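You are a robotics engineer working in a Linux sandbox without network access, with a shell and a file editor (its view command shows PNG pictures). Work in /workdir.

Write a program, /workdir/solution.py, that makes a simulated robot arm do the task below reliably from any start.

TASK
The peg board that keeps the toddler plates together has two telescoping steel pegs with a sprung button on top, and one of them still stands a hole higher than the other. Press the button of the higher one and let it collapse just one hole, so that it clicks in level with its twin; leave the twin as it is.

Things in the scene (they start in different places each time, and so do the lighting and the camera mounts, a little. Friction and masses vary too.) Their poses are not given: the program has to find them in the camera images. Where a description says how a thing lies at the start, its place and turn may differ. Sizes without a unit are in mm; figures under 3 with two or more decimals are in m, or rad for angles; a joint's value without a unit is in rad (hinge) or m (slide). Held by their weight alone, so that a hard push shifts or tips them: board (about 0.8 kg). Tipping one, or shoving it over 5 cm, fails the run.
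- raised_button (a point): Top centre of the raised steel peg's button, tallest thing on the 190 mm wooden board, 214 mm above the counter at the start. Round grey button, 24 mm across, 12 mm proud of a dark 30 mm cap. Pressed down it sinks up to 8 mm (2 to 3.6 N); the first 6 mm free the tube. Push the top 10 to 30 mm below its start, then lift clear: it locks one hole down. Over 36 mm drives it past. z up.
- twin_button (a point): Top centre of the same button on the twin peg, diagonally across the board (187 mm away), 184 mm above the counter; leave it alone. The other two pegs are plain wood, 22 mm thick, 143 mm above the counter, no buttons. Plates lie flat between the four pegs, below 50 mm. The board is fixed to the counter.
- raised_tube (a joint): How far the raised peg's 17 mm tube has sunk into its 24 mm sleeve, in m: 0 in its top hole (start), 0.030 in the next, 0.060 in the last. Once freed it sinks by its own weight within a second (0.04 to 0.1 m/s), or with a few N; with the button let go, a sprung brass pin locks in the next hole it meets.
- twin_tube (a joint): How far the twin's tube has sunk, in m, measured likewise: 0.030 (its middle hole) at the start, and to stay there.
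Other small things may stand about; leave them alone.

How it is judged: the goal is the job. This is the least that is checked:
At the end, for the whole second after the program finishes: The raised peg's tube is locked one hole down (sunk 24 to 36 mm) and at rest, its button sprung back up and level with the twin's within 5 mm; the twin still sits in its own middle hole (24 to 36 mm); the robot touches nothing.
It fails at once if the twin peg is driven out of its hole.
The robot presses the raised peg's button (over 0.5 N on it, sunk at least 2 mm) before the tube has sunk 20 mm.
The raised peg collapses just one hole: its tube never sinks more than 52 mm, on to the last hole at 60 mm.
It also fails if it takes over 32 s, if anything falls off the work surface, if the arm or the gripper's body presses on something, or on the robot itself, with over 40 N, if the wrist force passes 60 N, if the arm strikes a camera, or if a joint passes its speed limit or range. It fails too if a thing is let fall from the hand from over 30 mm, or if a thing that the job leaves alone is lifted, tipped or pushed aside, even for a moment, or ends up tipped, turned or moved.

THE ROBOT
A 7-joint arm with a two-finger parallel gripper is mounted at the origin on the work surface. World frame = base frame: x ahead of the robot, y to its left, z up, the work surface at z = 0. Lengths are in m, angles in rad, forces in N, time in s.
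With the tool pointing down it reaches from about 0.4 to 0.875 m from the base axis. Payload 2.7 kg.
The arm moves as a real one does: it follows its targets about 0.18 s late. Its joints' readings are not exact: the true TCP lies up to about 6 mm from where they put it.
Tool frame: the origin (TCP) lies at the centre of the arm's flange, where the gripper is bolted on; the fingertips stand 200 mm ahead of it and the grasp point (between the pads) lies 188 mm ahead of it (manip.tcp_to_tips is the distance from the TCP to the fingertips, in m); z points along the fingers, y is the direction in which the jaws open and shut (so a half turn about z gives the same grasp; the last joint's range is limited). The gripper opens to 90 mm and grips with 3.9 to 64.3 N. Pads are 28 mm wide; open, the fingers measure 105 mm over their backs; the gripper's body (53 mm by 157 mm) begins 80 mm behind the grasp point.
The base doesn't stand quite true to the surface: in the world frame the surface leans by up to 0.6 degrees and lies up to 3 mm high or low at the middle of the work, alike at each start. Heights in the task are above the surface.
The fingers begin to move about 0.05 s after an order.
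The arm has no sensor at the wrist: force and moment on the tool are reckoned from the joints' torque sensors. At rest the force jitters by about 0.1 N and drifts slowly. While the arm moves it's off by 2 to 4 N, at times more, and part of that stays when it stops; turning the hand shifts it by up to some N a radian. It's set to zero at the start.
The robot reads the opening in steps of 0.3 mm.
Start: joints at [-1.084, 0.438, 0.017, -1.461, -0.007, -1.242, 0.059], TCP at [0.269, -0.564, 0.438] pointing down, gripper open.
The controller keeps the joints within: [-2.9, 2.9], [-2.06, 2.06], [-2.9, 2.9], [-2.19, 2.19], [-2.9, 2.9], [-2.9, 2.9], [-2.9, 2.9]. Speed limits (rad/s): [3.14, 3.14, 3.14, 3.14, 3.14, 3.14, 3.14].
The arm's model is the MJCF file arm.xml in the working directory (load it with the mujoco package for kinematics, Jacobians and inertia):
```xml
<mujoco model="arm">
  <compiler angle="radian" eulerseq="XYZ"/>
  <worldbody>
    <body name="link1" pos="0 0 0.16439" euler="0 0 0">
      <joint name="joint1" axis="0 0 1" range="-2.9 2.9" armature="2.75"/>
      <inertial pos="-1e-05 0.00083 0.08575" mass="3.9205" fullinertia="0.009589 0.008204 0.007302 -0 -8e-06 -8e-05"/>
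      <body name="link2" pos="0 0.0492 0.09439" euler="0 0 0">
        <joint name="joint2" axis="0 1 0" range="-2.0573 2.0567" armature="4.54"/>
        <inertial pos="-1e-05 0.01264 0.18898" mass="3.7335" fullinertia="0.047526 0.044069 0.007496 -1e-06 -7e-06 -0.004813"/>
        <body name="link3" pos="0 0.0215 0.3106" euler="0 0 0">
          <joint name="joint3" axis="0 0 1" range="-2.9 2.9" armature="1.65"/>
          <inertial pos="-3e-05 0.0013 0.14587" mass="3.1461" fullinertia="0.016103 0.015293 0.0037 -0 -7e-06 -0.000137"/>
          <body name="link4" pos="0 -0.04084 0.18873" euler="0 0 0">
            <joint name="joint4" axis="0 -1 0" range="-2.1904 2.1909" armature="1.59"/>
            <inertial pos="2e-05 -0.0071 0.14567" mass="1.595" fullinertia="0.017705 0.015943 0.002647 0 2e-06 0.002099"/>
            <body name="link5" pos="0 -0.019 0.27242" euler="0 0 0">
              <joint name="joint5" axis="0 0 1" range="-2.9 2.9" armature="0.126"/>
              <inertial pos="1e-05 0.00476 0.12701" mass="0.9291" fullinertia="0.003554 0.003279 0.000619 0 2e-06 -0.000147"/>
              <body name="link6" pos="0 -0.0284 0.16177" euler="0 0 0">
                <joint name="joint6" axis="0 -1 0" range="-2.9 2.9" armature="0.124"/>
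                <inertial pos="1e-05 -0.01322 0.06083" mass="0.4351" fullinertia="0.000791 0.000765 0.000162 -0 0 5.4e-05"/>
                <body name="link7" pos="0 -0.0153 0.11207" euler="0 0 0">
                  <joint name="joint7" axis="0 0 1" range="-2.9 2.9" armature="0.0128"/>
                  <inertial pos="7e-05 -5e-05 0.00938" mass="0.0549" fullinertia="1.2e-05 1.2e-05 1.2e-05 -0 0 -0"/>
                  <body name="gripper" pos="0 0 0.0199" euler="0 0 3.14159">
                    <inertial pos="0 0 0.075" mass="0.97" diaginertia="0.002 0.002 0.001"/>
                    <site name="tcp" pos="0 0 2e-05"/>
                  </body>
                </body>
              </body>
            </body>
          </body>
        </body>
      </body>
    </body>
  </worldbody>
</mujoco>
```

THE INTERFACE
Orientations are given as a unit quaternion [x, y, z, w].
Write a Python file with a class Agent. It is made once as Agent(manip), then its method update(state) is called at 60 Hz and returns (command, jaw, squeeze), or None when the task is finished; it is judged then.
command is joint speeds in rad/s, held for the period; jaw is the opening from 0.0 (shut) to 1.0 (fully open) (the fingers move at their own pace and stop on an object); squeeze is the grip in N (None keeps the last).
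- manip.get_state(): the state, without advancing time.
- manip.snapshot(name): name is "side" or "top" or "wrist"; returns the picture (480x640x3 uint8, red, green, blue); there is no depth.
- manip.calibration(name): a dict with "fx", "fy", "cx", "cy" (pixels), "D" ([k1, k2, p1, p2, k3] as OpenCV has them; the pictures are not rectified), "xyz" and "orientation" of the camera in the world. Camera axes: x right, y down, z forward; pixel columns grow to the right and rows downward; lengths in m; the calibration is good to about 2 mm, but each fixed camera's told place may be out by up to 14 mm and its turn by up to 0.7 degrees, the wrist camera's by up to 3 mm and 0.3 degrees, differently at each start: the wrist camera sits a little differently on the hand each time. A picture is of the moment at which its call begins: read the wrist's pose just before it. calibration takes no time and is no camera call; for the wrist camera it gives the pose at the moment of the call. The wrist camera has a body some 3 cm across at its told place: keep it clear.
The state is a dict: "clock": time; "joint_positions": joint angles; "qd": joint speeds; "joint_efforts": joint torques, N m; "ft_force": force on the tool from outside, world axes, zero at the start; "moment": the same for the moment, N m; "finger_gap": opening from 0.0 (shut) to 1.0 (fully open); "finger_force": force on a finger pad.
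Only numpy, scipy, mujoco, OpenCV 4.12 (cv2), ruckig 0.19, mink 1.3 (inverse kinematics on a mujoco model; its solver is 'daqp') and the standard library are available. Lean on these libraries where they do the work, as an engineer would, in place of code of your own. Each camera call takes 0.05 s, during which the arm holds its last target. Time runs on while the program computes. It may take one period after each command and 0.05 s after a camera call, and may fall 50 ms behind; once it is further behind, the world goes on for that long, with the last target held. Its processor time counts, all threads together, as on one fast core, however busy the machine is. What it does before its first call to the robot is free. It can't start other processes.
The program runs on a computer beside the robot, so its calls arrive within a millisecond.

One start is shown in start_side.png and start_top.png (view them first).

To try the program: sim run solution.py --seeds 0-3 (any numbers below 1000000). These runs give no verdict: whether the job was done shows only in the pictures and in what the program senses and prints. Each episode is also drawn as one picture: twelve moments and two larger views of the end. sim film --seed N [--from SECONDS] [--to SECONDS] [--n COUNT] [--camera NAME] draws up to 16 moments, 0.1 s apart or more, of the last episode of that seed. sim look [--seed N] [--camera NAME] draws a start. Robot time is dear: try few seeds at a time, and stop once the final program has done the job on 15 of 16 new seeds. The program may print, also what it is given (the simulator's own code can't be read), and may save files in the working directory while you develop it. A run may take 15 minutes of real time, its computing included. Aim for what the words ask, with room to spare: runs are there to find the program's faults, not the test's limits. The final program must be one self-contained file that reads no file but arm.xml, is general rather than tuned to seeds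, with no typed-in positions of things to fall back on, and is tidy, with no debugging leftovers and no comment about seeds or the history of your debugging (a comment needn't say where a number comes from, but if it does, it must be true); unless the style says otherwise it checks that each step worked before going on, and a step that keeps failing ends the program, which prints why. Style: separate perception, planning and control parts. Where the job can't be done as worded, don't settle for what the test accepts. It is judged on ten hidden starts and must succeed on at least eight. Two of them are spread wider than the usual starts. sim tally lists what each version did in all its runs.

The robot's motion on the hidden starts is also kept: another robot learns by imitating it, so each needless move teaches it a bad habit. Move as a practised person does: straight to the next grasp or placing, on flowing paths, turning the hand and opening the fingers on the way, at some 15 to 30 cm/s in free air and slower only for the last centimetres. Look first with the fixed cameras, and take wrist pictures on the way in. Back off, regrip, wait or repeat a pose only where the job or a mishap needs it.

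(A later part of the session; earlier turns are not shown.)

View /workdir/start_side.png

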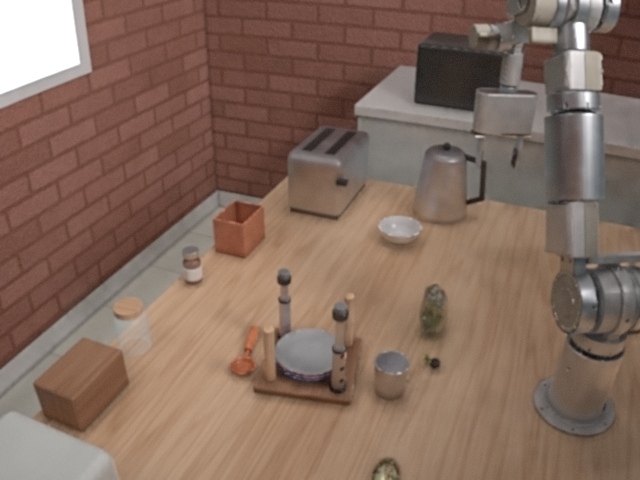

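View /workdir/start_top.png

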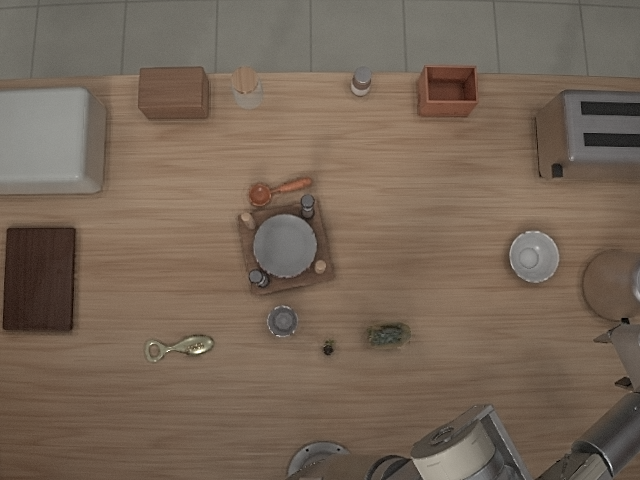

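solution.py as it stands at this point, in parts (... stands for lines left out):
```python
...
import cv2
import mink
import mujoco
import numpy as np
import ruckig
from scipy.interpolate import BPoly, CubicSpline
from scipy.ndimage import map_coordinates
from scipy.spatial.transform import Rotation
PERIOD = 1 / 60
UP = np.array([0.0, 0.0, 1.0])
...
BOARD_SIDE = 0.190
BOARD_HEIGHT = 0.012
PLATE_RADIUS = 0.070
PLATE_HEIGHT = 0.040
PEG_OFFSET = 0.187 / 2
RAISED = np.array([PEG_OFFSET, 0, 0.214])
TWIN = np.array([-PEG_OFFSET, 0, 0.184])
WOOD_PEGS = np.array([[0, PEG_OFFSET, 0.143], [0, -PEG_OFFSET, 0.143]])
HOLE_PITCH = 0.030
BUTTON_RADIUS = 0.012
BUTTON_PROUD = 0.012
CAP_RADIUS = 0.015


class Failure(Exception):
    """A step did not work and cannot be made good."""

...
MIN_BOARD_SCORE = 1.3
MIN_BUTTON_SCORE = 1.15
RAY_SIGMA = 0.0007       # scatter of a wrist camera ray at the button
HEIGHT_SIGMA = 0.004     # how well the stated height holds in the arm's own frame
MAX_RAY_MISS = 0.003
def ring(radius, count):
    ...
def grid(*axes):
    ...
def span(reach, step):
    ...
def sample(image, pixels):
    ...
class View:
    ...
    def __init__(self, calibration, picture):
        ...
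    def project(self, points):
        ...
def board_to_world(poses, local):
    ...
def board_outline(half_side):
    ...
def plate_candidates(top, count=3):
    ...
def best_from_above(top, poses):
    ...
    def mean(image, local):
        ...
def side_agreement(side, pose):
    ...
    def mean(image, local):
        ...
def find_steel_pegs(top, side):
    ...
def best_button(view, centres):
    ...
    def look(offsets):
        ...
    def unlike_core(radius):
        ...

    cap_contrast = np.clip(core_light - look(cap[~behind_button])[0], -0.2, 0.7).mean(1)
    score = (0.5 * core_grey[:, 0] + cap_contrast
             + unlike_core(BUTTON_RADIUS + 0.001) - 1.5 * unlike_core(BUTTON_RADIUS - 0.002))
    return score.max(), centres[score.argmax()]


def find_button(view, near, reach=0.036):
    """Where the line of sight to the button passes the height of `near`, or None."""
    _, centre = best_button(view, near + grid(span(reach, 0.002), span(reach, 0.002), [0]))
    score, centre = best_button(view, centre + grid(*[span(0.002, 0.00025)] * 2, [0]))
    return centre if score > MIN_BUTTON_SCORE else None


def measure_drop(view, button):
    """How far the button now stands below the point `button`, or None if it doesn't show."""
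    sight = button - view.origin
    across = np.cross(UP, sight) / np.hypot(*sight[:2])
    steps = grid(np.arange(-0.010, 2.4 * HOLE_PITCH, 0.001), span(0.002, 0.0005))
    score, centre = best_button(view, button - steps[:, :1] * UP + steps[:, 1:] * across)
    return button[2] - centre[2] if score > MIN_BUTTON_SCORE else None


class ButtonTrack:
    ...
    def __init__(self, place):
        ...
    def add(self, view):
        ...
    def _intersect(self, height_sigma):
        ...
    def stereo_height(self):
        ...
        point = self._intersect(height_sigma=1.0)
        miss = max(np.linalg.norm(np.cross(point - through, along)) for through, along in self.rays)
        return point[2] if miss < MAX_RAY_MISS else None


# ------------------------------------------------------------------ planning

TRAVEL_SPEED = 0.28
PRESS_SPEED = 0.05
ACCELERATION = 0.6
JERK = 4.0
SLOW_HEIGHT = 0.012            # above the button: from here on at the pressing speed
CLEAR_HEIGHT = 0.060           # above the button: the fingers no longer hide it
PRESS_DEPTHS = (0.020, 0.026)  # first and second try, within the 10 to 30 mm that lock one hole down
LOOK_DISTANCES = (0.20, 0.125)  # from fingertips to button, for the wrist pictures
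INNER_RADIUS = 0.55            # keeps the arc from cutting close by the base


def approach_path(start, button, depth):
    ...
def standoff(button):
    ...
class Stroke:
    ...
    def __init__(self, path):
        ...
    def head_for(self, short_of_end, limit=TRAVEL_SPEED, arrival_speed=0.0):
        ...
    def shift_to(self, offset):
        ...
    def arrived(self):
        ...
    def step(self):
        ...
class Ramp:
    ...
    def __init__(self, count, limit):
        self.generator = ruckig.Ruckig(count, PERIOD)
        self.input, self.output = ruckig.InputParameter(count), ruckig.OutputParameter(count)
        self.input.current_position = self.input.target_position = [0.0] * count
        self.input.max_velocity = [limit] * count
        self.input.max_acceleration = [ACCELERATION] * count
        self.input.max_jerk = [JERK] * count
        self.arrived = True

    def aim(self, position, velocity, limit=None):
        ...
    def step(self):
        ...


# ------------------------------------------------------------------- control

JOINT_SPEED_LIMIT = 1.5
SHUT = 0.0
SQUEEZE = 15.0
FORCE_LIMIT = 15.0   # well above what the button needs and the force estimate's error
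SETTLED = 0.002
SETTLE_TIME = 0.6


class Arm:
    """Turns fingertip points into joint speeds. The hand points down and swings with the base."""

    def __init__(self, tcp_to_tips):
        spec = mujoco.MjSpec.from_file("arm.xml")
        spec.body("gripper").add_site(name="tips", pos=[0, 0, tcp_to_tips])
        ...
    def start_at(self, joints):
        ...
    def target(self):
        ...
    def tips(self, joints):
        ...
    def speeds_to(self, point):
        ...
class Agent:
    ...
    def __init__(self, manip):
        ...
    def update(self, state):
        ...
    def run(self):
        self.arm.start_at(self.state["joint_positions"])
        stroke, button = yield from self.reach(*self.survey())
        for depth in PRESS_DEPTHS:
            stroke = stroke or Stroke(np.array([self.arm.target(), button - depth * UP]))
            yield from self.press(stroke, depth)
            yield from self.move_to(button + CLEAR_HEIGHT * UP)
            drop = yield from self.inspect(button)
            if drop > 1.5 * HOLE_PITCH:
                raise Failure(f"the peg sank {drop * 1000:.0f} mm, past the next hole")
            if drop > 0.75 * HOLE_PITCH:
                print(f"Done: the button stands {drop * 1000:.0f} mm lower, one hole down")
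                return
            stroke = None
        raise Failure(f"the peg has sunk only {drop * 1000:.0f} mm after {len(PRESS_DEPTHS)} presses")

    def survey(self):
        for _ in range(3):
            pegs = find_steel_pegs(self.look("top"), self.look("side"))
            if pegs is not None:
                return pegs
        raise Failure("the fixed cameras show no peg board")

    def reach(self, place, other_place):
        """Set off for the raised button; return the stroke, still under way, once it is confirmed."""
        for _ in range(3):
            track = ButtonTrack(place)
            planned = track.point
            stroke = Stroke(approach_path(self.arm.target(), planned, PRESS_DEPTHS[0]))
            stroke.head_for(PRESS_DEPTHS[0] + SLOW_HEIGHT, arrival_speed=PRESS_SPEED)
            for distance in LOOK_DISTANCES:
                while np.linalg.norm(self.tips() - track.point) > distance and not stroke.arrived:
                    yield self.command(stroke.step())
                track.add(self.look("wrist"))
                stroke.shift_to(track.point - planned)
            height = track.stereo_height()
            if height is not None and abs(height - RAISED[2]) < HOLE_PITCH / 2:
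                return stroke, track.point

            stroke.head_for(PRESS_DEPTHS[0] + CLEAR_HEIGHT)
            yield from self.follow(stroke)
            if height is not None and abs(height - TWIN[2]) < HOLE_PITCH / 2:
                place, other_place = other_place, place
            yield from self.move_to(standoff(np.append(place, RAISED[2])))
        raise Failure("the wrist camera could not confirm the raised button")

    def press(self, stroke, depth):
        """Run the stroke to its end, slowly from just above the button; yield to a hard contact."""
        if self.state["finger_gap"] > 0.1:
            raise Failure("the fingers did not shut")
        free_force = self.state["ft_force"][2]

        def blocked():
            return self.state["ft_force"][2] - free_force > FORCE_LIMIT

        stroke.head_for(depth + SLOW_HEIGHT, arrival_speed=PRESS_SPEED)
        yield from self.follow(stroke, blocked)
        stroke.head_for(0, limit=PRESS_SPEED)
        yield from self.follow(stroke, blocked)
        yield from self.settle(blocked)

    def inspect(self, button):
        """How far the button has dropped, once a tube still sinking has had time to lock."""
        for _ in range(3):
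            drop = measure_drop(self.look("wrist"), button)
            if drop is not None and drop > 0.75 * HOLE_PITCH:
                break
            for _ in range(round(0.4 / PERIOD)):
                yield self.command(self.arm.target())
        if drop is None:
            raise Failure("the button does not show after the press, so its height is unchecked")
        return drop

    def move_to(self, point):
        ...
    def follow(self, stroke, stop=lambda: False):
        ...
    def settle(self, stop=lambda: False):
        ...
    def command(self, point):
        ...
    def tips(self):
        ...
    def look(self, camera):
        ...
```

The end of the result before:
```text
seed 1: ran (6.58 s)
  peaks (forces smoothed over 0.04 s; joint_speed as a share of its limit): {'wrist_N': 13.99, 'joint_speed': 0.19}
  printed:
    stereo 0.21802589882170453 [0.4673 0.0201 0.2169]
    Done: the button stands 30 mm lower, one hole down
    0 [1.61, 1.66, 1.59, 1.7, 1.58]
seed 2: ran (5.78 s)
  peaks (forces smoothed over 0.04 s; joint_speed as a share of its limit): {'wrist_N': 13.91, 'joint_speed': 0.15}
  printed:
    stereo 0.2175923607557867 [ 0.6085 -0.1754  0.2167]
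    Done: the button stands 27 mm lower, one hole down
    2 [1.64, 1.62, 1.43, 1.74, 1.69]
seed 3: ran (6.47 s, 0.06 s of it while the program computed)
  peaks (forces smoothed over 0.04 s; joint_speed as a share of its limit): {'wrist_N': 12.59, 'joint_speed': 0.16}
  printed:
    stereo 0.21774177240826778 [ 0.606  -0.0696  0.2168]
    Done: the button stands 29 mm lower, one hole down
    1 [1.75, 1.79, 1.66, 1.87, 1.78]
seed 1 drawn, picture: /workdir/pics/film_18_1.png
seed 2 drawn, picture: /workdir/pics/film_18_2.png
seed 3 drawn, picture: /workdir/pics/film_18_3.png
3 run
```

```bash
cd /workdir; cat > pl.py <<'E'
import pickle,sys,numpy as np
np.set_printoptions(precision=1,suppress=True,linewidth=150)
d=pickle.load(open(f'data/r{sys.argv[1]}.pkl','rb')); L=d['log']; B=d['B'][-1]
print([(p[0],round(p[3],2)) for p in d['pics']])
for i in range(3,len(L),3):
    l=L[i]; v=np.linalg.norm(l[4:7]-L[i-3,4:7])/(l[0]-L[i-3,0])
    if l[6]-B[2]<.03 and np.linalg.norm(l[4:6]-B[:2])<.03 or i%9==0 or np.linalg.norm(l[4:7]-B)<.21: print(f'{l[0]:.2f} cmd {1000*(l[3]-B[2]):.1f}',1000*(l[4:7]-B),f'v {v*100:.0f}',l[7:10])
E
python3 pl.py 0;python3 pl.py 2 | tail -48
```

View /workdir/pics/film_18_2.png

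```text
[('top', 0.0), ('side', 0.0), ('wrist', 2.33), ('wrist', 2.78), ('wrist', 5.18), ('side', 5.18)]
0.25 cmd 22.0 [-198.  -583.6   20.8] v 0 [-0.1  0.  -0.3]
0.40 cmd 27.8 [-197.4 -583.4   22.5] v 3 [-0.1  0.2 -1. ]
0.55 cmd 37.9 [-192.3 -574.7   28.1] v 11 [-0.5 -1.8 -0.9]
0.70 cmd 50.5 [-179.8 -552.5   36.8] v 21 [-1.3 -2.1 -2.4]
0.85 cmd 62.3 [-163.  -520.7   48.8] v 27 [ 0.1 -1.3  0.5]
1.00 cmd 72.9 [-146.8 -484.7   61. ] v 28 [-0.4 -0.8  0.7]
1.15 cmd 82.5 [-131.9 -447.1   72.1] v 28 [ 0.3  0.1 -1.8]
1.30 cmd 91.2 [-118.2 -408.8   82. ] v 28 [0.1 0.5 1.6]
1.45 cmd 99.1 [-105.4 -370.1   91. ] v 28 [ 1.2  0.4 -0.9]
1.60 cmd 106.2 [ -93.3 -331.2   99.1] v 28 [ 1.3  0.2 -0.8]
1.75 cmd 112.3 [ -81.9 -292.   106.4] v 28 [ 0.4  0.  -0.9]
1.90 cmd 117.5 [ -70.9 -252.6  112.9] v 28 [ 2.6 -0.3 -0.3]
2.05 cmd 121.4 [ -60.2 -213.   118.3] v 28 [ 1.9  0.7 -1. ]
2.20 cmd 123.5 [ -49.6 -172.4  122.5] v 28 [ 2.3  0.7 -1. ]
2.25 cmd 123.7 [ -46.2 -158.9  123.5] v 28 [ 2.5  3.5 -0.1]
2.30 cmd 123.5 [ -42.9 -145.4  124.4] v 28 [0.9 2.2 0. ]
2.40 cmd 122.8 [ -36.4 -118.4  125.3] v 28 [ 2.2  3.2 -0.1]
2.45 cmd 121.6 [ -33.9 -106.8  125.3] v 24 [ 2.   2.6 -0.8]
2.50 cmd 119.7 [-31.9 -96.5 125.3] v 21 [ 0.5  2.2 -1. ]
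2.55 cmd 116.7 [-30.1 -85.9 125.3] v 21 [2.1 2.  0.2]
2.60 cmd 112.2 [-28.5 -74.7 125.1] v 23 [ 1.2  2.6 -0.4]
2.65 cmd 105.7 [-26.8 -63.1 123.7] v 24 [0.9 1.9 1.3]
2.70 cmd 96.4 [-23.5 -51.6 121.1] v 25 [0.3 3.3 0.7]
2.75 cmd 84.6 [-19.2 -40.1 117.5] v 26 [2.  2.3 0.2]
2.85 cmd 71.7 [ -8.8 -17.7 106.7] v 27 [2.1 3.2 1.7]
2.90 cmd 59.6 [-6.2 -9.  99.5] v 23 [0.1 4.8 0.5]
2.95 cmd 49.3 [-4.5 -3.2 91.9] v 20 [0.1 3.8 2.5]
3.00 cmd 40.5 [-3.2  0.8 83.2] v 19 [1.3 3.6 1.2]
3.05 cmd 32.8 [-2.5  3.3 73.8] v 20 [2.6 4.3 1.6]
3.10 cmd 26.2 [-2.1  4.7 64.2] v 19 [0.5 4.6 0.8]
3.15 cmd 20.9 [-2.   5.4 55.1] v 18 [2.3 5.3 0.8]
3.20 cmd 17.1 [-1.9  5.6 46.9] v 17 [2.1 3.9 1.8]
3.25 cmd 14.1 [-1.9  5.6 39.6] v 15 [ 3.1  4.3 -0.3]
3.30 cmd 11.6 [-1.7  5.4 33.4] v 12 [0.3 3.6 1.3]
3.35 cmd 9.1 [-1.2  4.8 28. ] v 11 [0.4 4.5 0.9]
3.40 cmd 6.6 [-0.7  3.8 23.2] v 10 [0.6 4.  2.2]
3.45 cmd 4.1 [-0.3  2.8 19. ] v 9 [1.4 4.9 2. ]
3.50 cmd 1.6 [-0.   1.9 15.3] v 8 [ 2.8  5.3 -0.4]
3.55 cmd -0.9 [ 0.2  1.1 11.8] v 7 [3.5 6.1 0.1]
3.60 cmd -3.4 [0.3 0.6 8.6] v 7 [2.9 4.8 0.5]
3.65 cmd -5.9 [0.4 0.2 5.5] v 6 [1.4 4.3 0.7]
3.70 cmd -8.4 [ 0.5 -0.1  2.7] v 6 [ 1.5  4.5 -0.6]
3.75 cmd -10.9 [ 0.6 -0.3 -0.1] v 6 [2.1 5.4 0.5]
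3.80 cmd -13.4 [ 0.6 -0.4 -2.3] v 4 [-1.6  7.7 12. ]
3.85 cmd -15.9 [ 0.6 -0.4 -4. ] v 3 [-3.4  7.  14.7]
3.90 cmd -18.1 [ 0.6 -0.4 -6.1] v 4 [-2.4  5.9  7.2]
3.95 cmd -19.5 [ 1.3 -0.4 -9.3] v 7 [1.9 4.7 2.1]
4.00 cmd -19.9 [  0.9  -0.6 -12.5] v 6 [1.  4.7 0.6]
4.05 cmd -20.0 [  0.4  -0.8 -15.1] v 5 [0.8 4.9 0.5]
4.10 cmd -20.0 [  0.2  -0.6 -17. ] v 4 [ 1.5  5.4 -0.8]
4.15 cmd -20.0 [  0.2  -0.5 -18.1] v 2 [1.8 4.8 0.2]
4.20 cmd -19.8 [  0.3  -0.4 -18.7] v 1 [1.6 4.1 0.4]
4.25 cmd -18.9 [  0.4  -0.3 -19. ] v 1 [1.4 4.3 0.1]
4.30 cmd -16.9 [  0.5  -0.2 -19. ] v 0 [1.1 4.5 0.5]
4.35 cmd -13.4 [  0.4  -0.2 -19. ] v 0 [0.7 4.7 0.3]
4.40 cmd -8.4 [  0.4  -0.2 -19. ] v 0 [0.9 4.4 0.2]
4.45 cmd -1.9 [  0.1  -0.2 -19. ] v 1 [ 2.1  3.9 -0. ]
4.50 cmd 5.9 [ -1.9  -0.3 -18.4] v 4 [ 2.5  3.2 -1. ]
4.55 cmd 14.5 [ -2.9  -0.4 -15.3] v 7 [ 2.   5.2 -2.7]
4.60 cmd 23.4 [-2.6 -0.3 -9.6] v 11 [ 1.   3.7 -1.5]
4.65 cmd 32.1 [-1.7 -0.2 -2. ] v 15 [ 1.2  3.4 -1.6]
4.70 cmd 40.1 [-0.9 -0.2  6.2] v 17 [ 1.2  4.  -2.3]
4.75 cmd 47.0 [-0.5 -0.1 14.5] v 17 [ 2.2  4.6 -0.6]
4.80 cmd 52.3 [-0.3 -0.1 22.8] v 17 [ 2.9  5.  -1.1]
4.85 cmd 56.2 [-0.1 -0.  30.7] v 16 [2.4 2.7 0.1]
4.90 cmd 58.6 [ 0.1  0.  37.8] v 14 [ 1.   4.4 -0.6]
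4.95 cmd 59.7 [ 0.2  0.  44. ] v 12 [ 2.1  2.9 -2.1]
5.00 cmd 60.0 [ 0.3  0.1 49.2] v 10 [ 0.7  3.  -1.1]
5.05 cmd 60.0 [ 0.4  0.1 53.1] v 8 [ 1.3  4.7 -0.5]
5.10 cmd 60.0 [ 0.4  0.1 55.9] v 5 [ 2.2  5.  -0.6]
5.15 cmd 60.0 [ 0.4  0.2 57.6] v 3 [2.2 5.2 0.3]
1.90 cmd 123.4 [-104.2 -122.6  122. ] v 28 [-1.2 -0.3  0.5]
1.95 cmd 123.8 [ -95.  -112.3  123.9] v 28 [-1.2 -0.4 -1.5]
2.05 cmd 123.8 [-77.2 -92.5 126.4] v 27 [-0.2 -2.5 -0.5]
2.10 cmd 123.1 [-70.1 -84.3 127. ] v 22 [-1.5 -1.  -0.7]
2.15 cmd 121.4 [-63.3 -76.6 127.5] v 21 [-1.7 -1.8  0.5]
2.20 cmd 118.6 [-55.8 -67.9 127.6] v 23 [-2.3 -1.7  0.3]
2.25 cmd 113.8 [-47.9 -58.2 127.2] v 25 [-2.8 -0.5  0.7]
2.30 cmd 106.4 [-40.2 -47.9 126. ] v 26 [-1.3 -1.6  1.4]
2.35 cmd 95.9 [-33.4 -37.  123.6] v 26 [ 0.1 -1.5  0.6]
2.40 cmd 83.3 [-27.  -26.  119.7] v 27 [ 0.2 -0.7  2.2]
2.50 cmd 70.2 [-11.7  -8.3 108.2] v 26 [ 0.4 -0.   0.1]
2.55 cmd 58.2 [ -6.9  -3.1 100.7] v 21 [-0.8  1.1  0.8]
2.60 cmd 48.0 [-3.9 -0.5 92.1] v 19 [ 0.3 -0.6  2.8]
2.65 cmd 39.4 [-2.   0.9 82.7] v 19 [0.5 0.5 1.6]
2.70 cmd 31.8 [-0.9  1.7 72.8] v 20 [ 0.7 -1.   3. ]
2.75 cmd 25.4 [-0.3  2.5 63.1] v 20 [1.3 2.1 1.4]
2.80 cmd 20.3 [ 0.1  3.  54. ] v 18 [0.3 0.3 1.1]
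2.85 cmd 16.6 [ 0.2  3.1 45.8] v 16 [-0.9  0.2 -0.2]
2.90 cmd 13.7 [ 0.3  3.2 38.6] v 14 [-0.1  1.4 -0.2]
2.95 cmd 11.2 [ 0.5  3.  32.2] v 13 [ 0.1  0.4 -0.1]
3.00 cmd 8.7 [ 0.6  2.4 26.7] v 11 [ 0.4 -0.3  1.6]
3.05 cmd 6.2 [ 0.5  1.7 21.9] v 10 [-0.4 -0.9  1.2]
3.10 cmd 3.7 [ 0.5  1.1 17.9] v 8 [ 0.7 -0.4  1. ]
3.15 cmd 1.2 [ 0.5  0.6 14.3] v 7 [1.6 0.2 1.7]
3.20 cmd -1.3 [ 0.5  0.3 11. ] v 7 [ 0.3 -0.1  1.8]
3.25 cmd -3.8 [0.5 0.1 8. ] v 6 [ 0.9 -0.4  1.8]
3.30 cmd -6.3 [ 0.5 -0.   5.1] v 6 [ 0.8 -0.4  2.3]
3.35 cmd -8.8 [ 0.5 -0.1  2.3] v 6 [ 1.9 -0.4  2. ]
3.40 cmd -11.3 [ 0.5 -0.2 -0.1] v 5 [0.9 1.5 9.9]
3.45 cmd -12.1 [ 0.6 -0.2 -1.5] v 3 [-2.3  2.4 15.2]
3.50 cmd -11.7 [ 0.6 -0.3 -2.9] v 3 [-3.1  1.  16.8]
3.55 cmd -10.5 [ 0.8 -0.2 -5.1] v 4 [ 0.2 -0.3  2.3]
3.60 cmd -8.0 [ 0.8 -0.2 -7.8] v 5 [ 1.6 -0.6  2.6]
3.65 cmd -4.0 [ 0.2  0.  -9.3] v 3 [ 0.6 -0.2  1.5]
3.70 cmd 1.5 [ 0.1  0.  -9.5] v 0 [ 0.6 -0.3  2.2]
3.75 cmd 8.4 [ 0.1  0.  -9.5] v 0 [ 1.  -0.5  1.8]
3.80 cmd 16.2 [-1.3  0.4 -9.1] v 3 [1.  0.1 1.5]
3.85 cmd 24.6 [-2.4  0.6 -6.8] v 5 [ 0.8  0.7 -0.3]
3.90 cmd 32.8 [-2.4  0.5 -1.7] v 10 [ 0.5  0.1 -1.6]
3.95 cmd 40.6 [-1.7  0.3  5.7] v 15 [-0.1  0.2 -2. ]
4.00 cmd 47.3 [-0.9  0.1 14.6] v 18 [ 1.2  0.2 -1.7]
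4.05 cmd 52.6 [-0.2 -0.1 23.5] v 18 [ 1.8 -1.  -1.3]
4.10 cmd 56.4 [ 0.2 -0.3 31.7] v 16 [ 1.4 -0.5 -1.4]
4.15 cmd 58.7 [ 0.3 -0.3 39.1] v 15 [-0.7 -0.9 -1.9]
4.20 cmd 59.7 [ 0.4 -0.4 45.5] v 13 [-1.5  1.4  0.1]
4.25 cmd 60.0 [ 0.5 -0.4 50.8] v 10 [ 1.   0.7 -0.8]
4.30 cmd 60.0 [ 0.5 -0.5 54.6] v 8 [ 1.6 -0.1 -0.9]
4.35 cmd 60.0 [ 0.4 -0.5 57.1] v 5 [ 2.1  0.5 -1. ]
```

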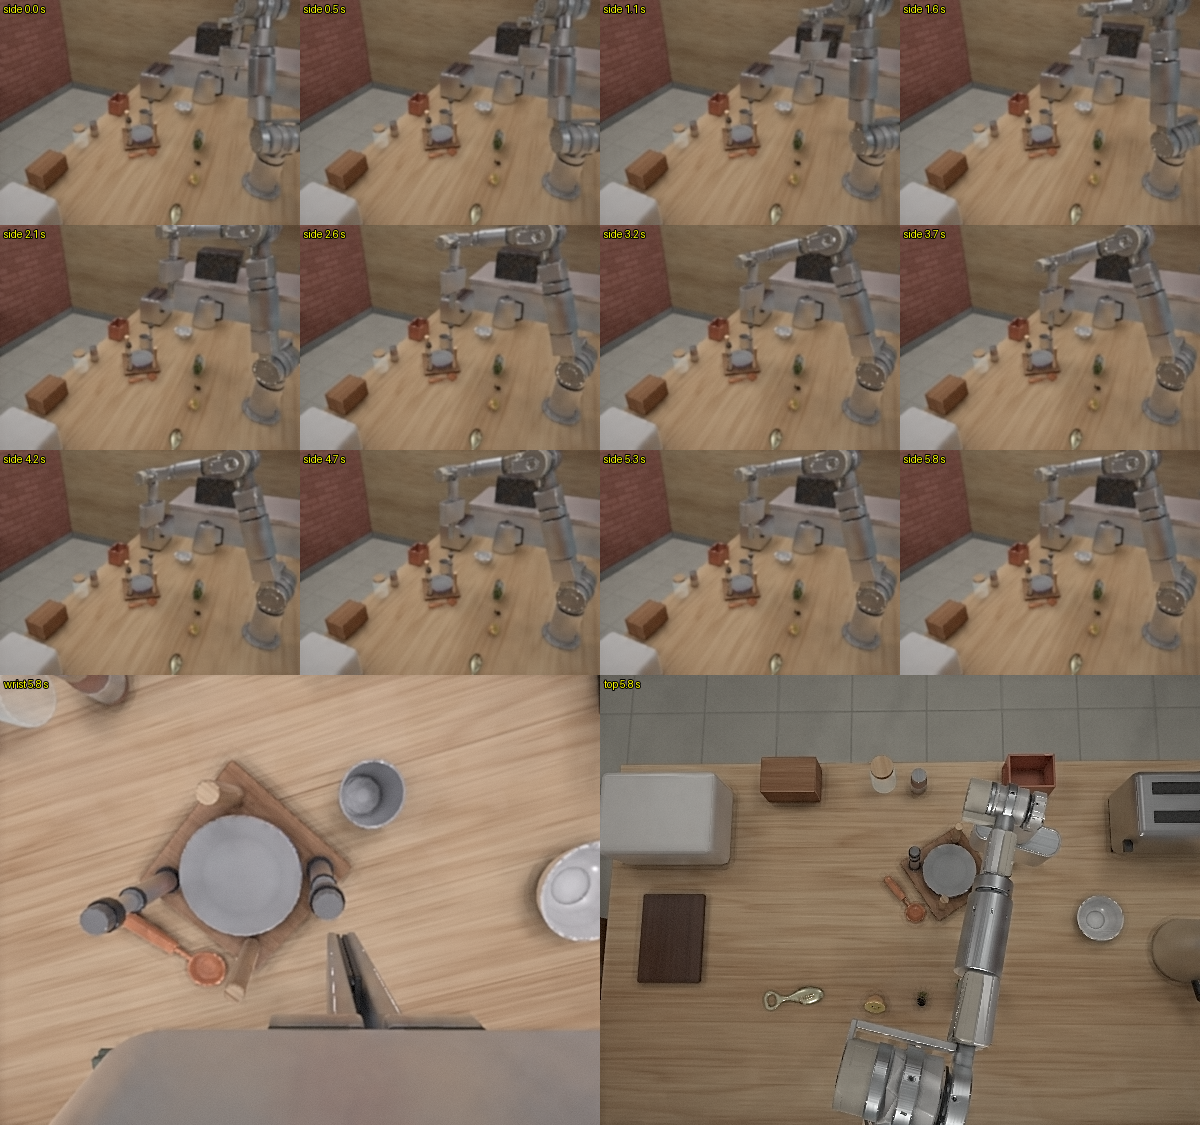

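```bash
cd /workdir; python3 - <<'E'
s=open('solution.py').read()
s=s.replace("PRESS_SPEED = 0.05","PRESS_SPEED = 0.025").replace("TRAVEL_SPEED = 0.28","TRAVEL_SPEED = 0.26")
s=s.replace("SLOW_HEIGHT = 0.012 ","SLOW_HEIGHT = 0.010 ")
s=s.replace("FORCE_LIMIT = 15.0   # well above what the button needs and the force estimate's error","FORCE_LIMIT = 25.0   # well above what the button needs and the force estimate's error")
s=s.replace("0.75 * HOLE_PITCH","MIN_DROP").replace("HOLE_PITCH = 0.030\n","HOLE_PITCH = 0.030\nMIN_DROP = 0.024  # from here on the tube counts as in the next hole\n")
open('solution.py','w').write(s)
E
cat solution.py wrap.txt > dev.py; sim run dev.py --seeds 2-2;  sim run dev.py --seeds 7-8; python3 pl.py 3 | tail -58
```

```text
seed 2: ran (6.88 s)
  peaks (forces smoothed over 0.04 s; joint_speed as a share of its limit): {'wrist_N': 14.51, 'joint_speed': 0.14}
  printed:
    stereo 0.21814520689731653 [ 0.6084 -0.1755  0.2171]
    Done: the button stands 28 mm lower, one hole down
    3 [1.67, 1.65, 1.51, 1.72, 1.71]
seed 2 drawn, picture: /workdir/pics/film_19_2.png
1 run
seed 7: ran (7.52 s)
  peaks (forces smoothed over 0.04 s; joint_speed as a share of its limit): {'wrist_N': 15.1, 'joint_speed': 0.14}
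  printed:
    stereo 0.21734674428277934 [ 0.7038 -0.0116  0.2164]
    Done: the button stands 31 mm lower, one hole down
    4 [1.64, 1.73, 1.57, 1.77, 1.82]
seed 8: ran (8.32 s)
  peaks (forces smoothed over 0.04 s; joint_speed as a share of its limit): {'wrist_N': 13.0, 'joint_speed': 0.21}
  printed:
    stereo 0.21561436137551043 [0.358  0.3353 0.2152]
    Done: the button stands 26 mm lower, one hole down
    5 [1.65, 1.78, 1.72, 1.84, 1.72]
seed 7 drawn, picture: /workdir/pics/film_21_7.png
seed 8 drawn, picture: /workdir/pics/film_21_8.png
2 run
2.55 cmd 78.8 [-24.  -19.3 116.6] v 26 [-2.  -0.1  0. ]
2.65 cmd 66.4 [-10.   -5.  105.2] v 23 [0.3 0.7 1.2]
2.70 cmd 55.1 [-5.9 -1.7 98. ] v 18 [ 0.5 -0.4  3.6]
2.75 cmd 45.3 [-3.2 -0.2 89.2] v 19 [1.2 2.1 2. ]
2.80 cmd 36.7 [-1.7  0.8 79.4] v 20 [0.2 0.3 1.4]
2.85 cmd 29.0 [-0.8  1.3 69.3] v 20 [-0.9  0.2  0.2]
2.90 cmd 22.6 [-0.2  1.9 59.5] v 20 [ 0.1  1.4 -0.1]
2.95 cmd 17.7 [ 0.1  2.2 50.4] v 18 [0.2 0.2 0. ]
3.00 cmd 14.3 [ 0.2  2.2 42.2] v 16 [ 0.2 -0.5  1.8]
3.05 cmd 12.1 [ 0.3  2.3 35. ] v 14 [-0.5 -0.8  1.2]
3.10 cmd 10.6 [ 0.5  2.2 28.7] v 12 [ 0.8 -0.2  0.8]
3.15 cmd 9.3 [ 0.4  1.7 23.6] v 10 [1.6 0.3 1.5]
3.20 cmd 8.1 [ 0.4  1.2 19.5] v 8 [ 0.2 -0.1  1.5]
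3.25 cmd 6.8 [ 0.4  0.7 16.3] v 6 [ 0.9 -0.3  1.6]
3.30 cmd 5.6 [ 0.4  0.4 13.9] v 5 [ 0.8 -0.3  2.1]
3.35 cmd 4.3 [ 0.5  0.1 11.9] v 4 [ 1.8 -0.3  2.1]
3.40 cmd 3.1 [ 0.5 -0.  10.1] v 4 [2.1 0.4 1.5]
3.45 cmd 1.8 [ 0.5 -0.1  8.5] v 3 [1.  0.3 1.2]
3.50 cmd 0.6 [ 0.5 -0.2  7. ] v 3 [ 1.  -1.3  2.1]
3.55 cmd -0.7 [ 0.5 -0.2  5.5] v 3 [ 0.9 -0.9  2.3]
3.60 cmd -1.9 [ 0.5 -0.2  4.1] v 3 [ 1.5 -0.7  3.2]
3.65 cmd -3.2 [ 0.5 -0.2  2.7] v 3 [ 0.8 -0.5  2.3]
3.70 cmd -4.4 [ 0.5 -0.2  1.4] v 3 [ 0.6 -0.4  2.3]
3.75 cmd -5.7 [ 0.5 -0.2  0.3] v 2 [-1.1  0.4  7. ]
3.80 cmd -6.9 [ 0.5 -0.3 -0.4] v 1 [-1.8  1.1 10.5]
3.85 cmd -8.2 [ 0.5 -0.3 -1. ] v 1 [-2.7  2.  13.3]
3.90 cmd -9.4 [ 0.5 -0.3 -1.6] v 1 [-3.4  2.  15.7]
3.95 cmd -10.7 [ 0.5 -0.3 -2.2] v 1 [-4.   2.5 16.1]
4.00 cmd -11.9 [ 0.5 -0.3 -3.3] v 2 [-3.2  2.2 15.1]
4.05 cmd -13.2 [ 0.5 -0.4 -4.4] v 2 [-2.8  1.3 16.8]
4.10 cmd -14.4 [ 1.  -0.4 -6.1] v 4 [ 2.1 -0.7  1.7]
4.15 cmd -15.7 [ 1.  -0.4 -8.7] v 5 [ 0.  -0.9  1.3]
4.20 cmd -16.9 [  0.4  -0.3 -11.1] v 5 [-1.1  0.5  2.6]
4.25 cmd -18.2 [  0.2  -0.2 -12.9] v 4 [0.4 0.5 2.2]
4.30 cmd -19.3 [  0.2  -0.2 -14.3] v 3 [ 1.3 -0.   2.1]
4.35 cmd -19.9 [  0.3  -0.2 -15.6] v 2 [1.9 0.5 2.1]
4.40 cmd -20.0 [  0.3  -0.2 -16.7] v 2 [3.1 0.4 2.8]
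4.45 cmd -20.0 [  0.4   0.1 -17.7] v 2 [2.4 1.7 2.8]
4.50 cmd -20.0 [  0.3   0.1 -18.4] v 1 [1.9 2.  2.4]
4.55 cmd -19.6 [  0.4   0.1 -18.8] v 1 [1.8 1.3 3.3]
4.60 cmd -18.4 [  0.4   0.1 -19. ] v 0 [1.9 1.5 3.3]
4.65 cmd -15.9 [  0.4   0.1 -19. ] v 0 [2.1 1.4 3.3]
4.70 cmd -11.9 [  0.4   0.1 -19. ] v 0 [1.8 1.4 3.4]
4.75 cmd -6.4 [  0.4   0.1 -19. ] v 0 [1.8 1.6 3.3]
4.80 cmd 0.6 [ -0.1   0.2 -19. ] v 1 [2.7 1.3 2.7]
4.85 cmd 8.7 [ -1.9   0.6 -18.2] v 4 [2.  0.7 0.4]
4.90 cmd 17.4 [ -2.6   0.8 -15. ] v 7 [ 1.1 -0.1 -1.9]
4.95 cmd 26.3 [-2.3  0.6 -9. ] v 12 [ 0.3  0.1 -2.6]
5.00 cmd 34.9 [-1.5  0.4 -0.9] v 16 [ 0.   1.7 -4. ]
5.05 cmd 42.6 [-0.8  0.2  8.2] v 18 [-0.5 -0.4 -1.8]
5.10 cmd 48.9 [-0.2  0.  17.3] v 18 [ 0.5 -0.7 -2.7]
5.15 cmd 53.8 [-0.  -0.1 25.8] v 17 [ 0.2 -0.5 -1. ]
5.20 cmd 57.2 [ 0.1 -0.2 33.6] v 16 [-0.9  0.1 -1.2]
5.25 cmd 59.1 [ 0.2 -0.2 40.6] v 14 [-0.2  0.1 -1.7]
5.30 cmd 59.8 [ 0.2 -0.3 46.7] v 12 [-0.4  1.2 -1.3]
5.35 cmd 60.0 [ 0.3 -0.3 51.5] v 10 [-1.5  0.4 -0.1]
5.40 cmd 60.0 [ 0.3 -0.3 55. ] v 7 [-0.7  0.6 -0.1]
5.45 cmd 60.0 [ 0.3 -0.3 57.3] v 5 [-0.5  0.8 -1.3]
```

```bash
cd /workdir; cat > ev.py <<'E'
import pickle,sys
from solution import *
np.set_printoptions(precision=1,suppress=True,linewidth=150)
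ims=[]
for n in range(int(sys.argv[1]),int(sys.argv[2])+1):
    d=pickle.load(open(f'data/r{n}.pkl','rb')); L=d['log']; B=d['B'][-1]
    z=L[:,6]-B[2]; near=np.linalg.norm(L[:,4:6]-B[:2],axis=1)<.015; k=np.argmin(np.where(near,z,1))
    pre=near&(z<.04)&(z>.008)&(np.arange(len(L))<k); f=L[:,9]-L[pre,9].mean()
    hot=np.flatnonzero(near&(z<.012)&(f>4)&(np.arange(len(L))<=k))
    P=d['pics']; w=[p for p in P if p[0]=='wrist']
    pegs=find_steel_pegs(View(*P[0][1:3]),View(*P[1][1:3]))
    print(n,'Bz %.1f'%(B[2]*1e3),'contact %.1f release %.1f'%(z[hot[0]]*1e3,z[hot[-1]]*1e3) if len(hot) else 'no contact','peak %.1f'%f[near].max(),'bottom %.1f'%(z[k]*1e3),'drop %.0f'%(1e3*measure_drop(View(*w[-1][1:3]),B)),'coarse err',1e3*(pegs[0]-B[:2]),'nwrist',len(w),'T %.1f'%L[-1,0],'|q|max',np.abs(L[:,10:]).max(0))
    v=View(*P[1][1:3]); c=tuple(v.project(np.append(pegs.mean(0),.13)))
    for p in (P[1],P[-1]):
        im=cv2.getRectSubPix(p[2][...,::-1].copy(),(150,150),c); im=np.clip(im*(130/im.mean()),0,255).astype(np.uint8)
        ims.append(cv2.resize(im,(240,240),interpolation=cv2.INTER_CUBIC))
while len(ims)%8: ims.append(0*ims[0])
cv2.imwrite('pics/z.png',np.vstack([np.hstack(ims[i:i+8]) for i in range(0,len(ims),8)]))
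E
python3 ev.py 0 5
```

View /workdir/pics/z.png

```text
0 Bz 216.9 contact -1.6 release -6.1 peak 14.0 bottom -19.0 drop 30 coarse err [-8.6 11.5] nwrist 3 T 5.2 |q|max [1.1 0.4 0.1 1.9 0.  1.4 0.1]
1 Bz 216.8 contact -0.8 release -4.8 peak 13.1 bottom -19.0 drop 29 coarse err [ -1.8 -12.1] nwrist 3 T 5.1 |q|max [1.1 0.4 0.1 1.6 0.  1.4 0.1]
2 Bz 216.7 contact 0.6 release -4.2 peak 15.8 bottom -9.5 drop 27 coarse err [10.4 -0.6] nwrist 3 T 4.4 |q|max [1.1 0.5 0.1 1.5 0.  1.4 0.1]
3 Bz 217.1 contact 0.3 release -4.7 peak 16.0 bottom -19.0 drop 28 coarse err [10.6 -0.4] nwrist 3 T 5.5 |q|max [1.1 0.5 0.1 1.5 0.  1.4 0.1]
4 Bz 216.4 contact 0.2 release -5.2 peak 16.7 bottom -18.9 drop 31 coarse err [-0.9 -6. ] nwrist 3 T 6.1 |q|max [1.1 0.6 0.1 1.5 0.  1.5 0.1]
5 Bz 215.2 contact 0.4 release -4.2 peak 13.7 bottom -19.0 drop 26 coarse err [  2.3 -10.4] nwrist 3 T 6.9 |q|max [1.1 0.4 0.2 1.9 0.  1.4 0.1]
```

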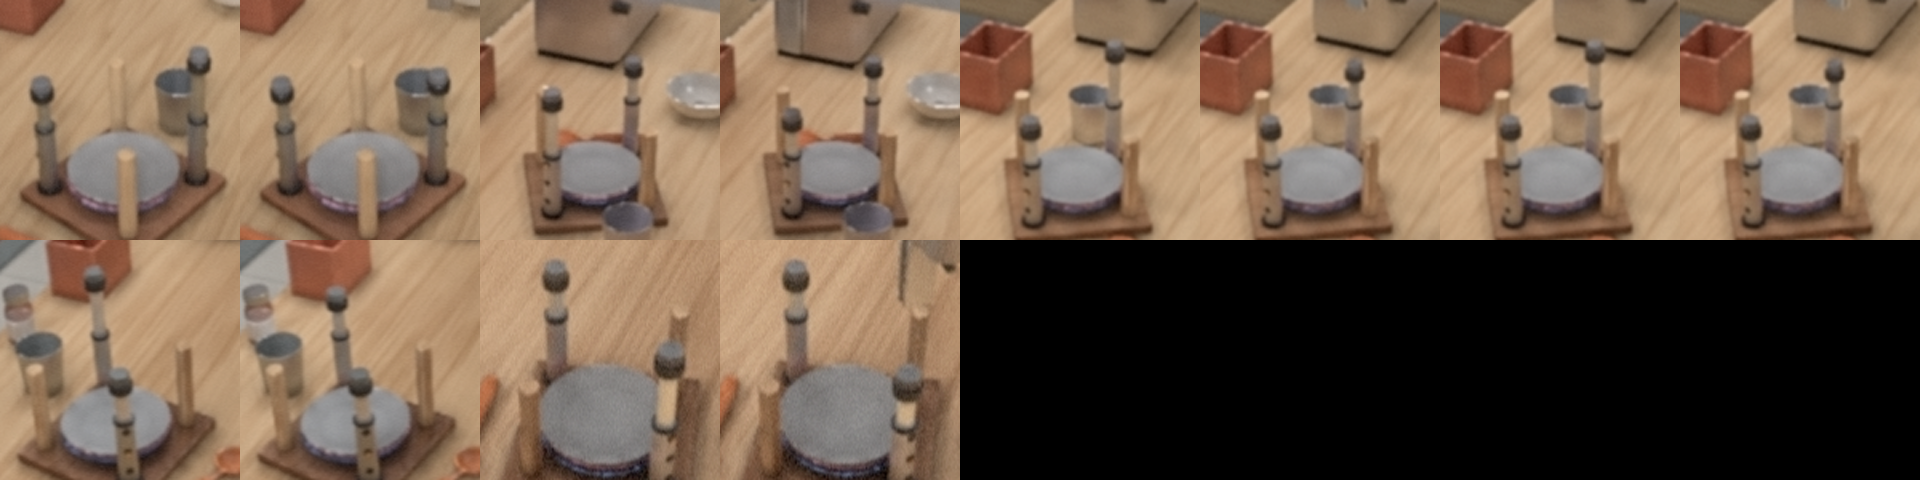

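```bash
cd /workdir; python3 - <<'E'
s=open('solution.py').read()
s=s.replace("PRESS_SPEED = 0.025","PRESS_SPEED = 0.03")
s=s.replace("FORCE_LIMIT = 25.0   # well above what the button needs and the force estimate's error","FORCE_LIMIT = 35.0   # freeing the latch takes about 15 N")
s=s.replace("MIN_DROP = 0.024  # from here on the tube counts as in the next hole\n","")
s=s.replace("SETTLE_TIME = 0.6\n","SETTLE_TIME = 0.6\nMIN_DROP, MAX_DROP = 0.021, 0.039  # one hole, give or take the wrist camera's error\n")
s=s.replace("drop > 1.5 * HOLE_PITCH","drop > MAX_DROP")
s=s.replace("slowly from just above the button; yield to a hard contact.","slowly from just above the button, unless something blocks it.")
open('solution.py','w').write(s)
E
cat solution.py wrap.txt > dev.py; cat dev.py - > dev_fault.py <<'E'
_f=find_steel_pegs
find_steel_pegs=lambda a,b:_f(a,b)[::-1]
PRESS_DEPTHS=(0.002,0.026)
E
sim run dev_fault.py --seeds 20-21
```

```text
seed 20: ran (14.45 s)
  peaks (forces smoothed over 0.04 s; joint_speed as a share of its limit): {'wrist_N': 14.59, 'joint_speed': 0.25}
  printed:
    stereo 0.18864958795507364 [ 0.5461 -0.1485  0.1952]
    stereo 0.21905694902017742 [0.6581 0.0028 0.2181]
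    Done: the button stands 29 mm lower, one hole down
    7 [1.23, 1.28, 1.28, 1.3, 1.39, 1.45, 1.59, 1.72, 1.65, 1.71, 1.69, 1.58]
seed 21: ran (15.08 s)
  peaks (forces smoothed over 0.04 s; joint_speed as a share of its limit): {'wrist_N': 1.15, 'joint_speed': 0.15}
  printed:
    stereo None [0.6426 0.0779 0.214 ]
    stereo None [0.6441 0.0787 0.214 ]
    stereo None [0.6448 0.0789 0.214 ]
    Stopped: the wrist camera could not confirm the raised button
    6 [1.08, 1.14, 1.15, 1.18, 0.98, 1.05, 1.12, 1.17, 0.98, 1.06, 1.12, 1.18]
seed 20 drawn, picture: /workdir/pics/film_23_20.png
seed 21 drawn, picture: /workdir/pics/film_23_21.png
2 run
```

```bash
cd /workdir; python3 - <<'E'
s=open('solution.py').read()
a=s.index('def find_button'); b=s.index('def measure_drop')
s=s[:a]+'''def find_button(view, near, reach=0.036):
    """A point on the line of sight to the button, raised or not, close to `near`; or None."""
    _, rough = best_button(view, near + grid(*[span(reach, 0.002)] * 2, [0]))
    sight = rough - view.origin
    heights = np.array([RAISED[2], TWIN[2]])[:, None, None]
    centres = rough + sight * (heights - rough[2]) / sight[2] + grid(*[span(0.0024, 0.0003)] * 2, [0])
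    score, centre = best_button(view, centres.reshape(-1, 3))
    return centre if score > MIN_BUTTON_SCORE else None


'''+s[b:]
open('solution.py','w').write(s)
E
cat solution.py wrap.txt > dev.py; cat dev.py - > dev_fault.py <<'E'
_f=find_steel_pegs
find_steel_pegs=lambda a,b:_f(a,b)[::-1]
PRESS_DEPTHS=(0.002,0.026)
E
sim run dev_fault.py --seeds 21-21
```

```text
seed 21: ran (16.37 s)
  peaks (forces smoothed over 0.04 s; joint_speed as a share of its limit): {'wrist_N': 14.07, 'joint_speed': 0.15}
  printed:
    stereo 0.18453138411325395 [0.6397 0.0748 0.1962]
    stereo 0.21712508810480394 [ 0.5976 -0.1049  0.2164]
    Done: the button stands 28 mm lower, one hole down
    8 [1.08, 1.59, 1.21, 1.79, 1.55, 1.68, 1.5, 1.81, 1.52, 1.54, 1.53, 1.6]
seed 21 drawn, picture: /workdir/pics/film_24_21.png
1 run
```

```bash
cd /workdir; python3 - <<'E'
s=open('solution.py').read()
s=s.replace('''        for _ in range(3):
            track = ButtonTrack(place)
            planned = track.point
''','''        for attempt in range(3):
            track = ButtonTrack(place)
            planned = track.point
            if attempt:
                yield from self.move_to(standoff(planned))
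''').replace('''            yield from self.move_to(standoff(np.append(place, RAISED[2])))
''','')
s=s.replace('''        for _ in range(3):
            drop = measure_drop(self.look("wrist"), button)
            if drop is not None and drop > MIN_DROP:
                break
            for _ in range(round(0.4 / PERIOD)):
                yield self.command(self.arm.target())
''','''        drop = measure_drop(self.look("wrist"), button)
        if drop is None or drop <= MIN_DROP:
            for _ in range(round(SINK_TIME / PERIOD)):
                yield self.command(self.arm.target())
            drop = measure_drop(self.look("wrist"), button)
''').replace("SETTLE_TIME = 0.6\n","SETTLE_TIME = 0.6\nSINK_TIME = 0.7\n")
s=s.replace("        self.input.max_jerk = [JERK] * count\n","        self.input.max_jerk = [JERK] * count\n        self.input.synchronization = ruckig.Synchronization.No\n")
s=s.replace('''        stroke, button = yield from self.reach(*self.survey())
        for depth in PRESS_DEPTHS:
            stroke = stroke or Stroke(np.array([self.arm.target(), button - depth * UP]))
''','''        stroke, button = yield from self.reach(*self.survey())
        for attempt, depth in enumerate(PRESS_DEPTHS):
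            if attempt:
                stroke = Stroke(np.array([self.arm.target(), button - depth * UP]))
''').replace("                return\n            stroke = None\n","                return\n")
open('solution.py','w').write(s)
E
sed -n '/^class Agent/,$p' solution.py; sim run solution.py --seeds 100-103
```

```text
class Agent:
    """Runs the job as a generator that yields one command per period."""

    def __init__(self, manip):
        self.manip = manip
        self.arm = Arm(manip.tcp_to_tips)
        self.state = None
        self.job = self.run()

    def update(self, state):
        self.state = state
        try:
            return next(self.job, None)
        except Failure as failure:
            print(f"Stopped: {failure}")
            return None

    def run(self):
        self.arm.start_at(self.state["joint_positions"])
        stroke, button = yield from self.reach(*self.survey())
        for attempt, depth in enumerate(PRESS_DEPTHS):
            if attempt:
                stroke = Stroke(np.array([self.arm.target(), button - depth * UP]))
            yield from self.press(stroke, depth)
            yield from self.move_to(button + CLEAR_HEIGHT * UP)
            drop = yield from self.inspect(button)
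            if drop > MAX_DROP:
                raise Failure(f"the peg sank {drop * 1000:.0f} mm, past the next hole")
            if drop > MIN_DROP:
                print(f"Done: the button stands {drop * 1000:.0f} mm lower, one hole down")
                return
        raise Failure(f"the peg has sunk only {drop * 1000:.0f} mm after {len(PRESS_DEPTHS)} presses")

    def survey(self):
        for _ in range(3):
            pegs = find_steel_pegs(self.look("top"), self.look("side"))
            if pegs is not None:
                return pegs
        raise Failure("the fixed cameras show no peg board")

    def reach(self, place, other_place):
        """Set off for the raised button; return the stroke, still under way, once it is confirmed."""
        for attempt in range(3):
            track = ButtonTrack(place)
            planned = track.point
            if attempt:
                yield from self.move_to(standoff(planned))
            stroke = Stroke(approach_path(self.arm.target(), planned, PRESS_DEPTHS[0]))
            stroke.head_for(PRESS_DEPTHS[0] + SLOW_HEIGHT, arrival_speed=PRESS_SPEED)
            for distance in LOOK_DISTANCES:
                while np.linalg.norm(self.tips() - track.point) > distance and not stroke.arrived:
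                    yield self.command(stroke.step())
                track.add(self.look("wrist"))
                stroke.shift_to(track.point - planned)
            height = track.stereo_height()
            if height is not None and abs(height - RAISED[2]) < HOLE_PITCH / 2:
                return stroke, track.point

            stroke.head_for(PRESS_DEPTHS[0] + CLEAR_HEIGHT)
            yield from self.follow(stroke)
            if height is not None and abs(height - TWIN[2]) < HOLE_PITCH / 2:
                place, other_place = other_place, place
        raise Failure("the wrist camera could not confirm the raised button")

    def press(self, stroke, depth):
        """Run the stroke to its end, slowly from just above the button, unless something blocks it."""
        if self.state["finger_gap"] > 0.1:
            raise Failure("the fingers did not shut")
        free_force = self.state["ft_force"][2]

        def blocked():
            return self.state["ft_force"][2] - free_force > FORCE_LIMIT

        stroke.head_for(depth + SLOW_HEIGHT, arrival_speed=PRESS_SPEED)
        yield from self.follow(stroke, blocked)
        stroke.head_for(0, limit=PRESS_SPEED)
        yield from self.follow(stroke, blocked)
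        yield from self.settle(blocked)

    def inspect(self, button):
        """How far the button has dropped, once a tube still sinking has had time to lock."""
        drop = measure_drop(self.look("wrist"), button)
        if drop is None or drop <= MIN_DROP:
            for _ in range(round(SINK_TIME / PERIOD)):
                yield self.command(self.arm.target())
            drop = measure_drop(self.look("wrist"), button)
        if drop is None:
            raise Failure("the button does not show after the press, so its height is unchecked")
        return drop

    def move_to(self, point):
        yield from self.follow(Stroke(np.array([self.arm.target(), point])))
        yield from self.settle()

    def follow(self, stroke, stop=lambda: False):
        while not stroke.arrived and not stop():
            yield self.command(stroke.step())

    def settle(self, stop=lambda: False):
        """Let the arm catch up with its target."""
        target = self.arm.target()
        for _ in range(round(SETTLE_TIME / PERIOD)):
            if np.linalg.norm(self.tips() - target) < SETTLED or stop():
                return
            yield self.command(target)

    def command(self, point):
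        return self.arm.speeds_to(point), SHUT, SQUEEZE

    def tips(self):
        return self.arm.tips(self.state["joint_positions"])

    def look(self, camera):
        calibration = self.manip.calibration(camera)
        return View(calibration, self.manip.snapshot(camera))
seed 100: ran (11.3 s)
  peaks (forces smoothed over 0.04 s; joint_speed as a share of its limit): {'wrist_N': 12.62, 'joint_speed': 0.17}
  printed:
    Stopped: the peg has sunk only 20 mm after 2 presses
seed 101: ran (7.28 s)
  peaks (forces smoothed over 0.04 s; joint_speed as a share of its limit): {'wrist_N': 13.59, 'joint_speed': 0.14}
  printed:
    Done: the button stands 28 mm lower, one hole down
seed 102: ran (7.32 s)
  peaks (forces smoothed over 0.04 s; joint_speed as a share of its limit): {'wrist_N': 13.23, 'joint_speed': 0.14}
  printed:
    Done: the button stands 28 mm lower, one hole down
seed 103: ran (6.58 s)
  peaks (forces smoothed over 0.04 s; joint_speed as a share of its limit): {'wrist_N': 14.79, 'joint_speed': 0.15}
  printed:
    Done: the button stands 29 mm lower, one hole down
seed 100 drawn, picture: /workdir/pics/film_28_100.png
seed 101 drawn, picture: /workdir/pics/film_28_101.png
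seed 102 drawn, picture: /workdir/pics/film_28_102.png
seed 103 drawn, picture: /workdir/pics/film_28_103.png
4 run
```

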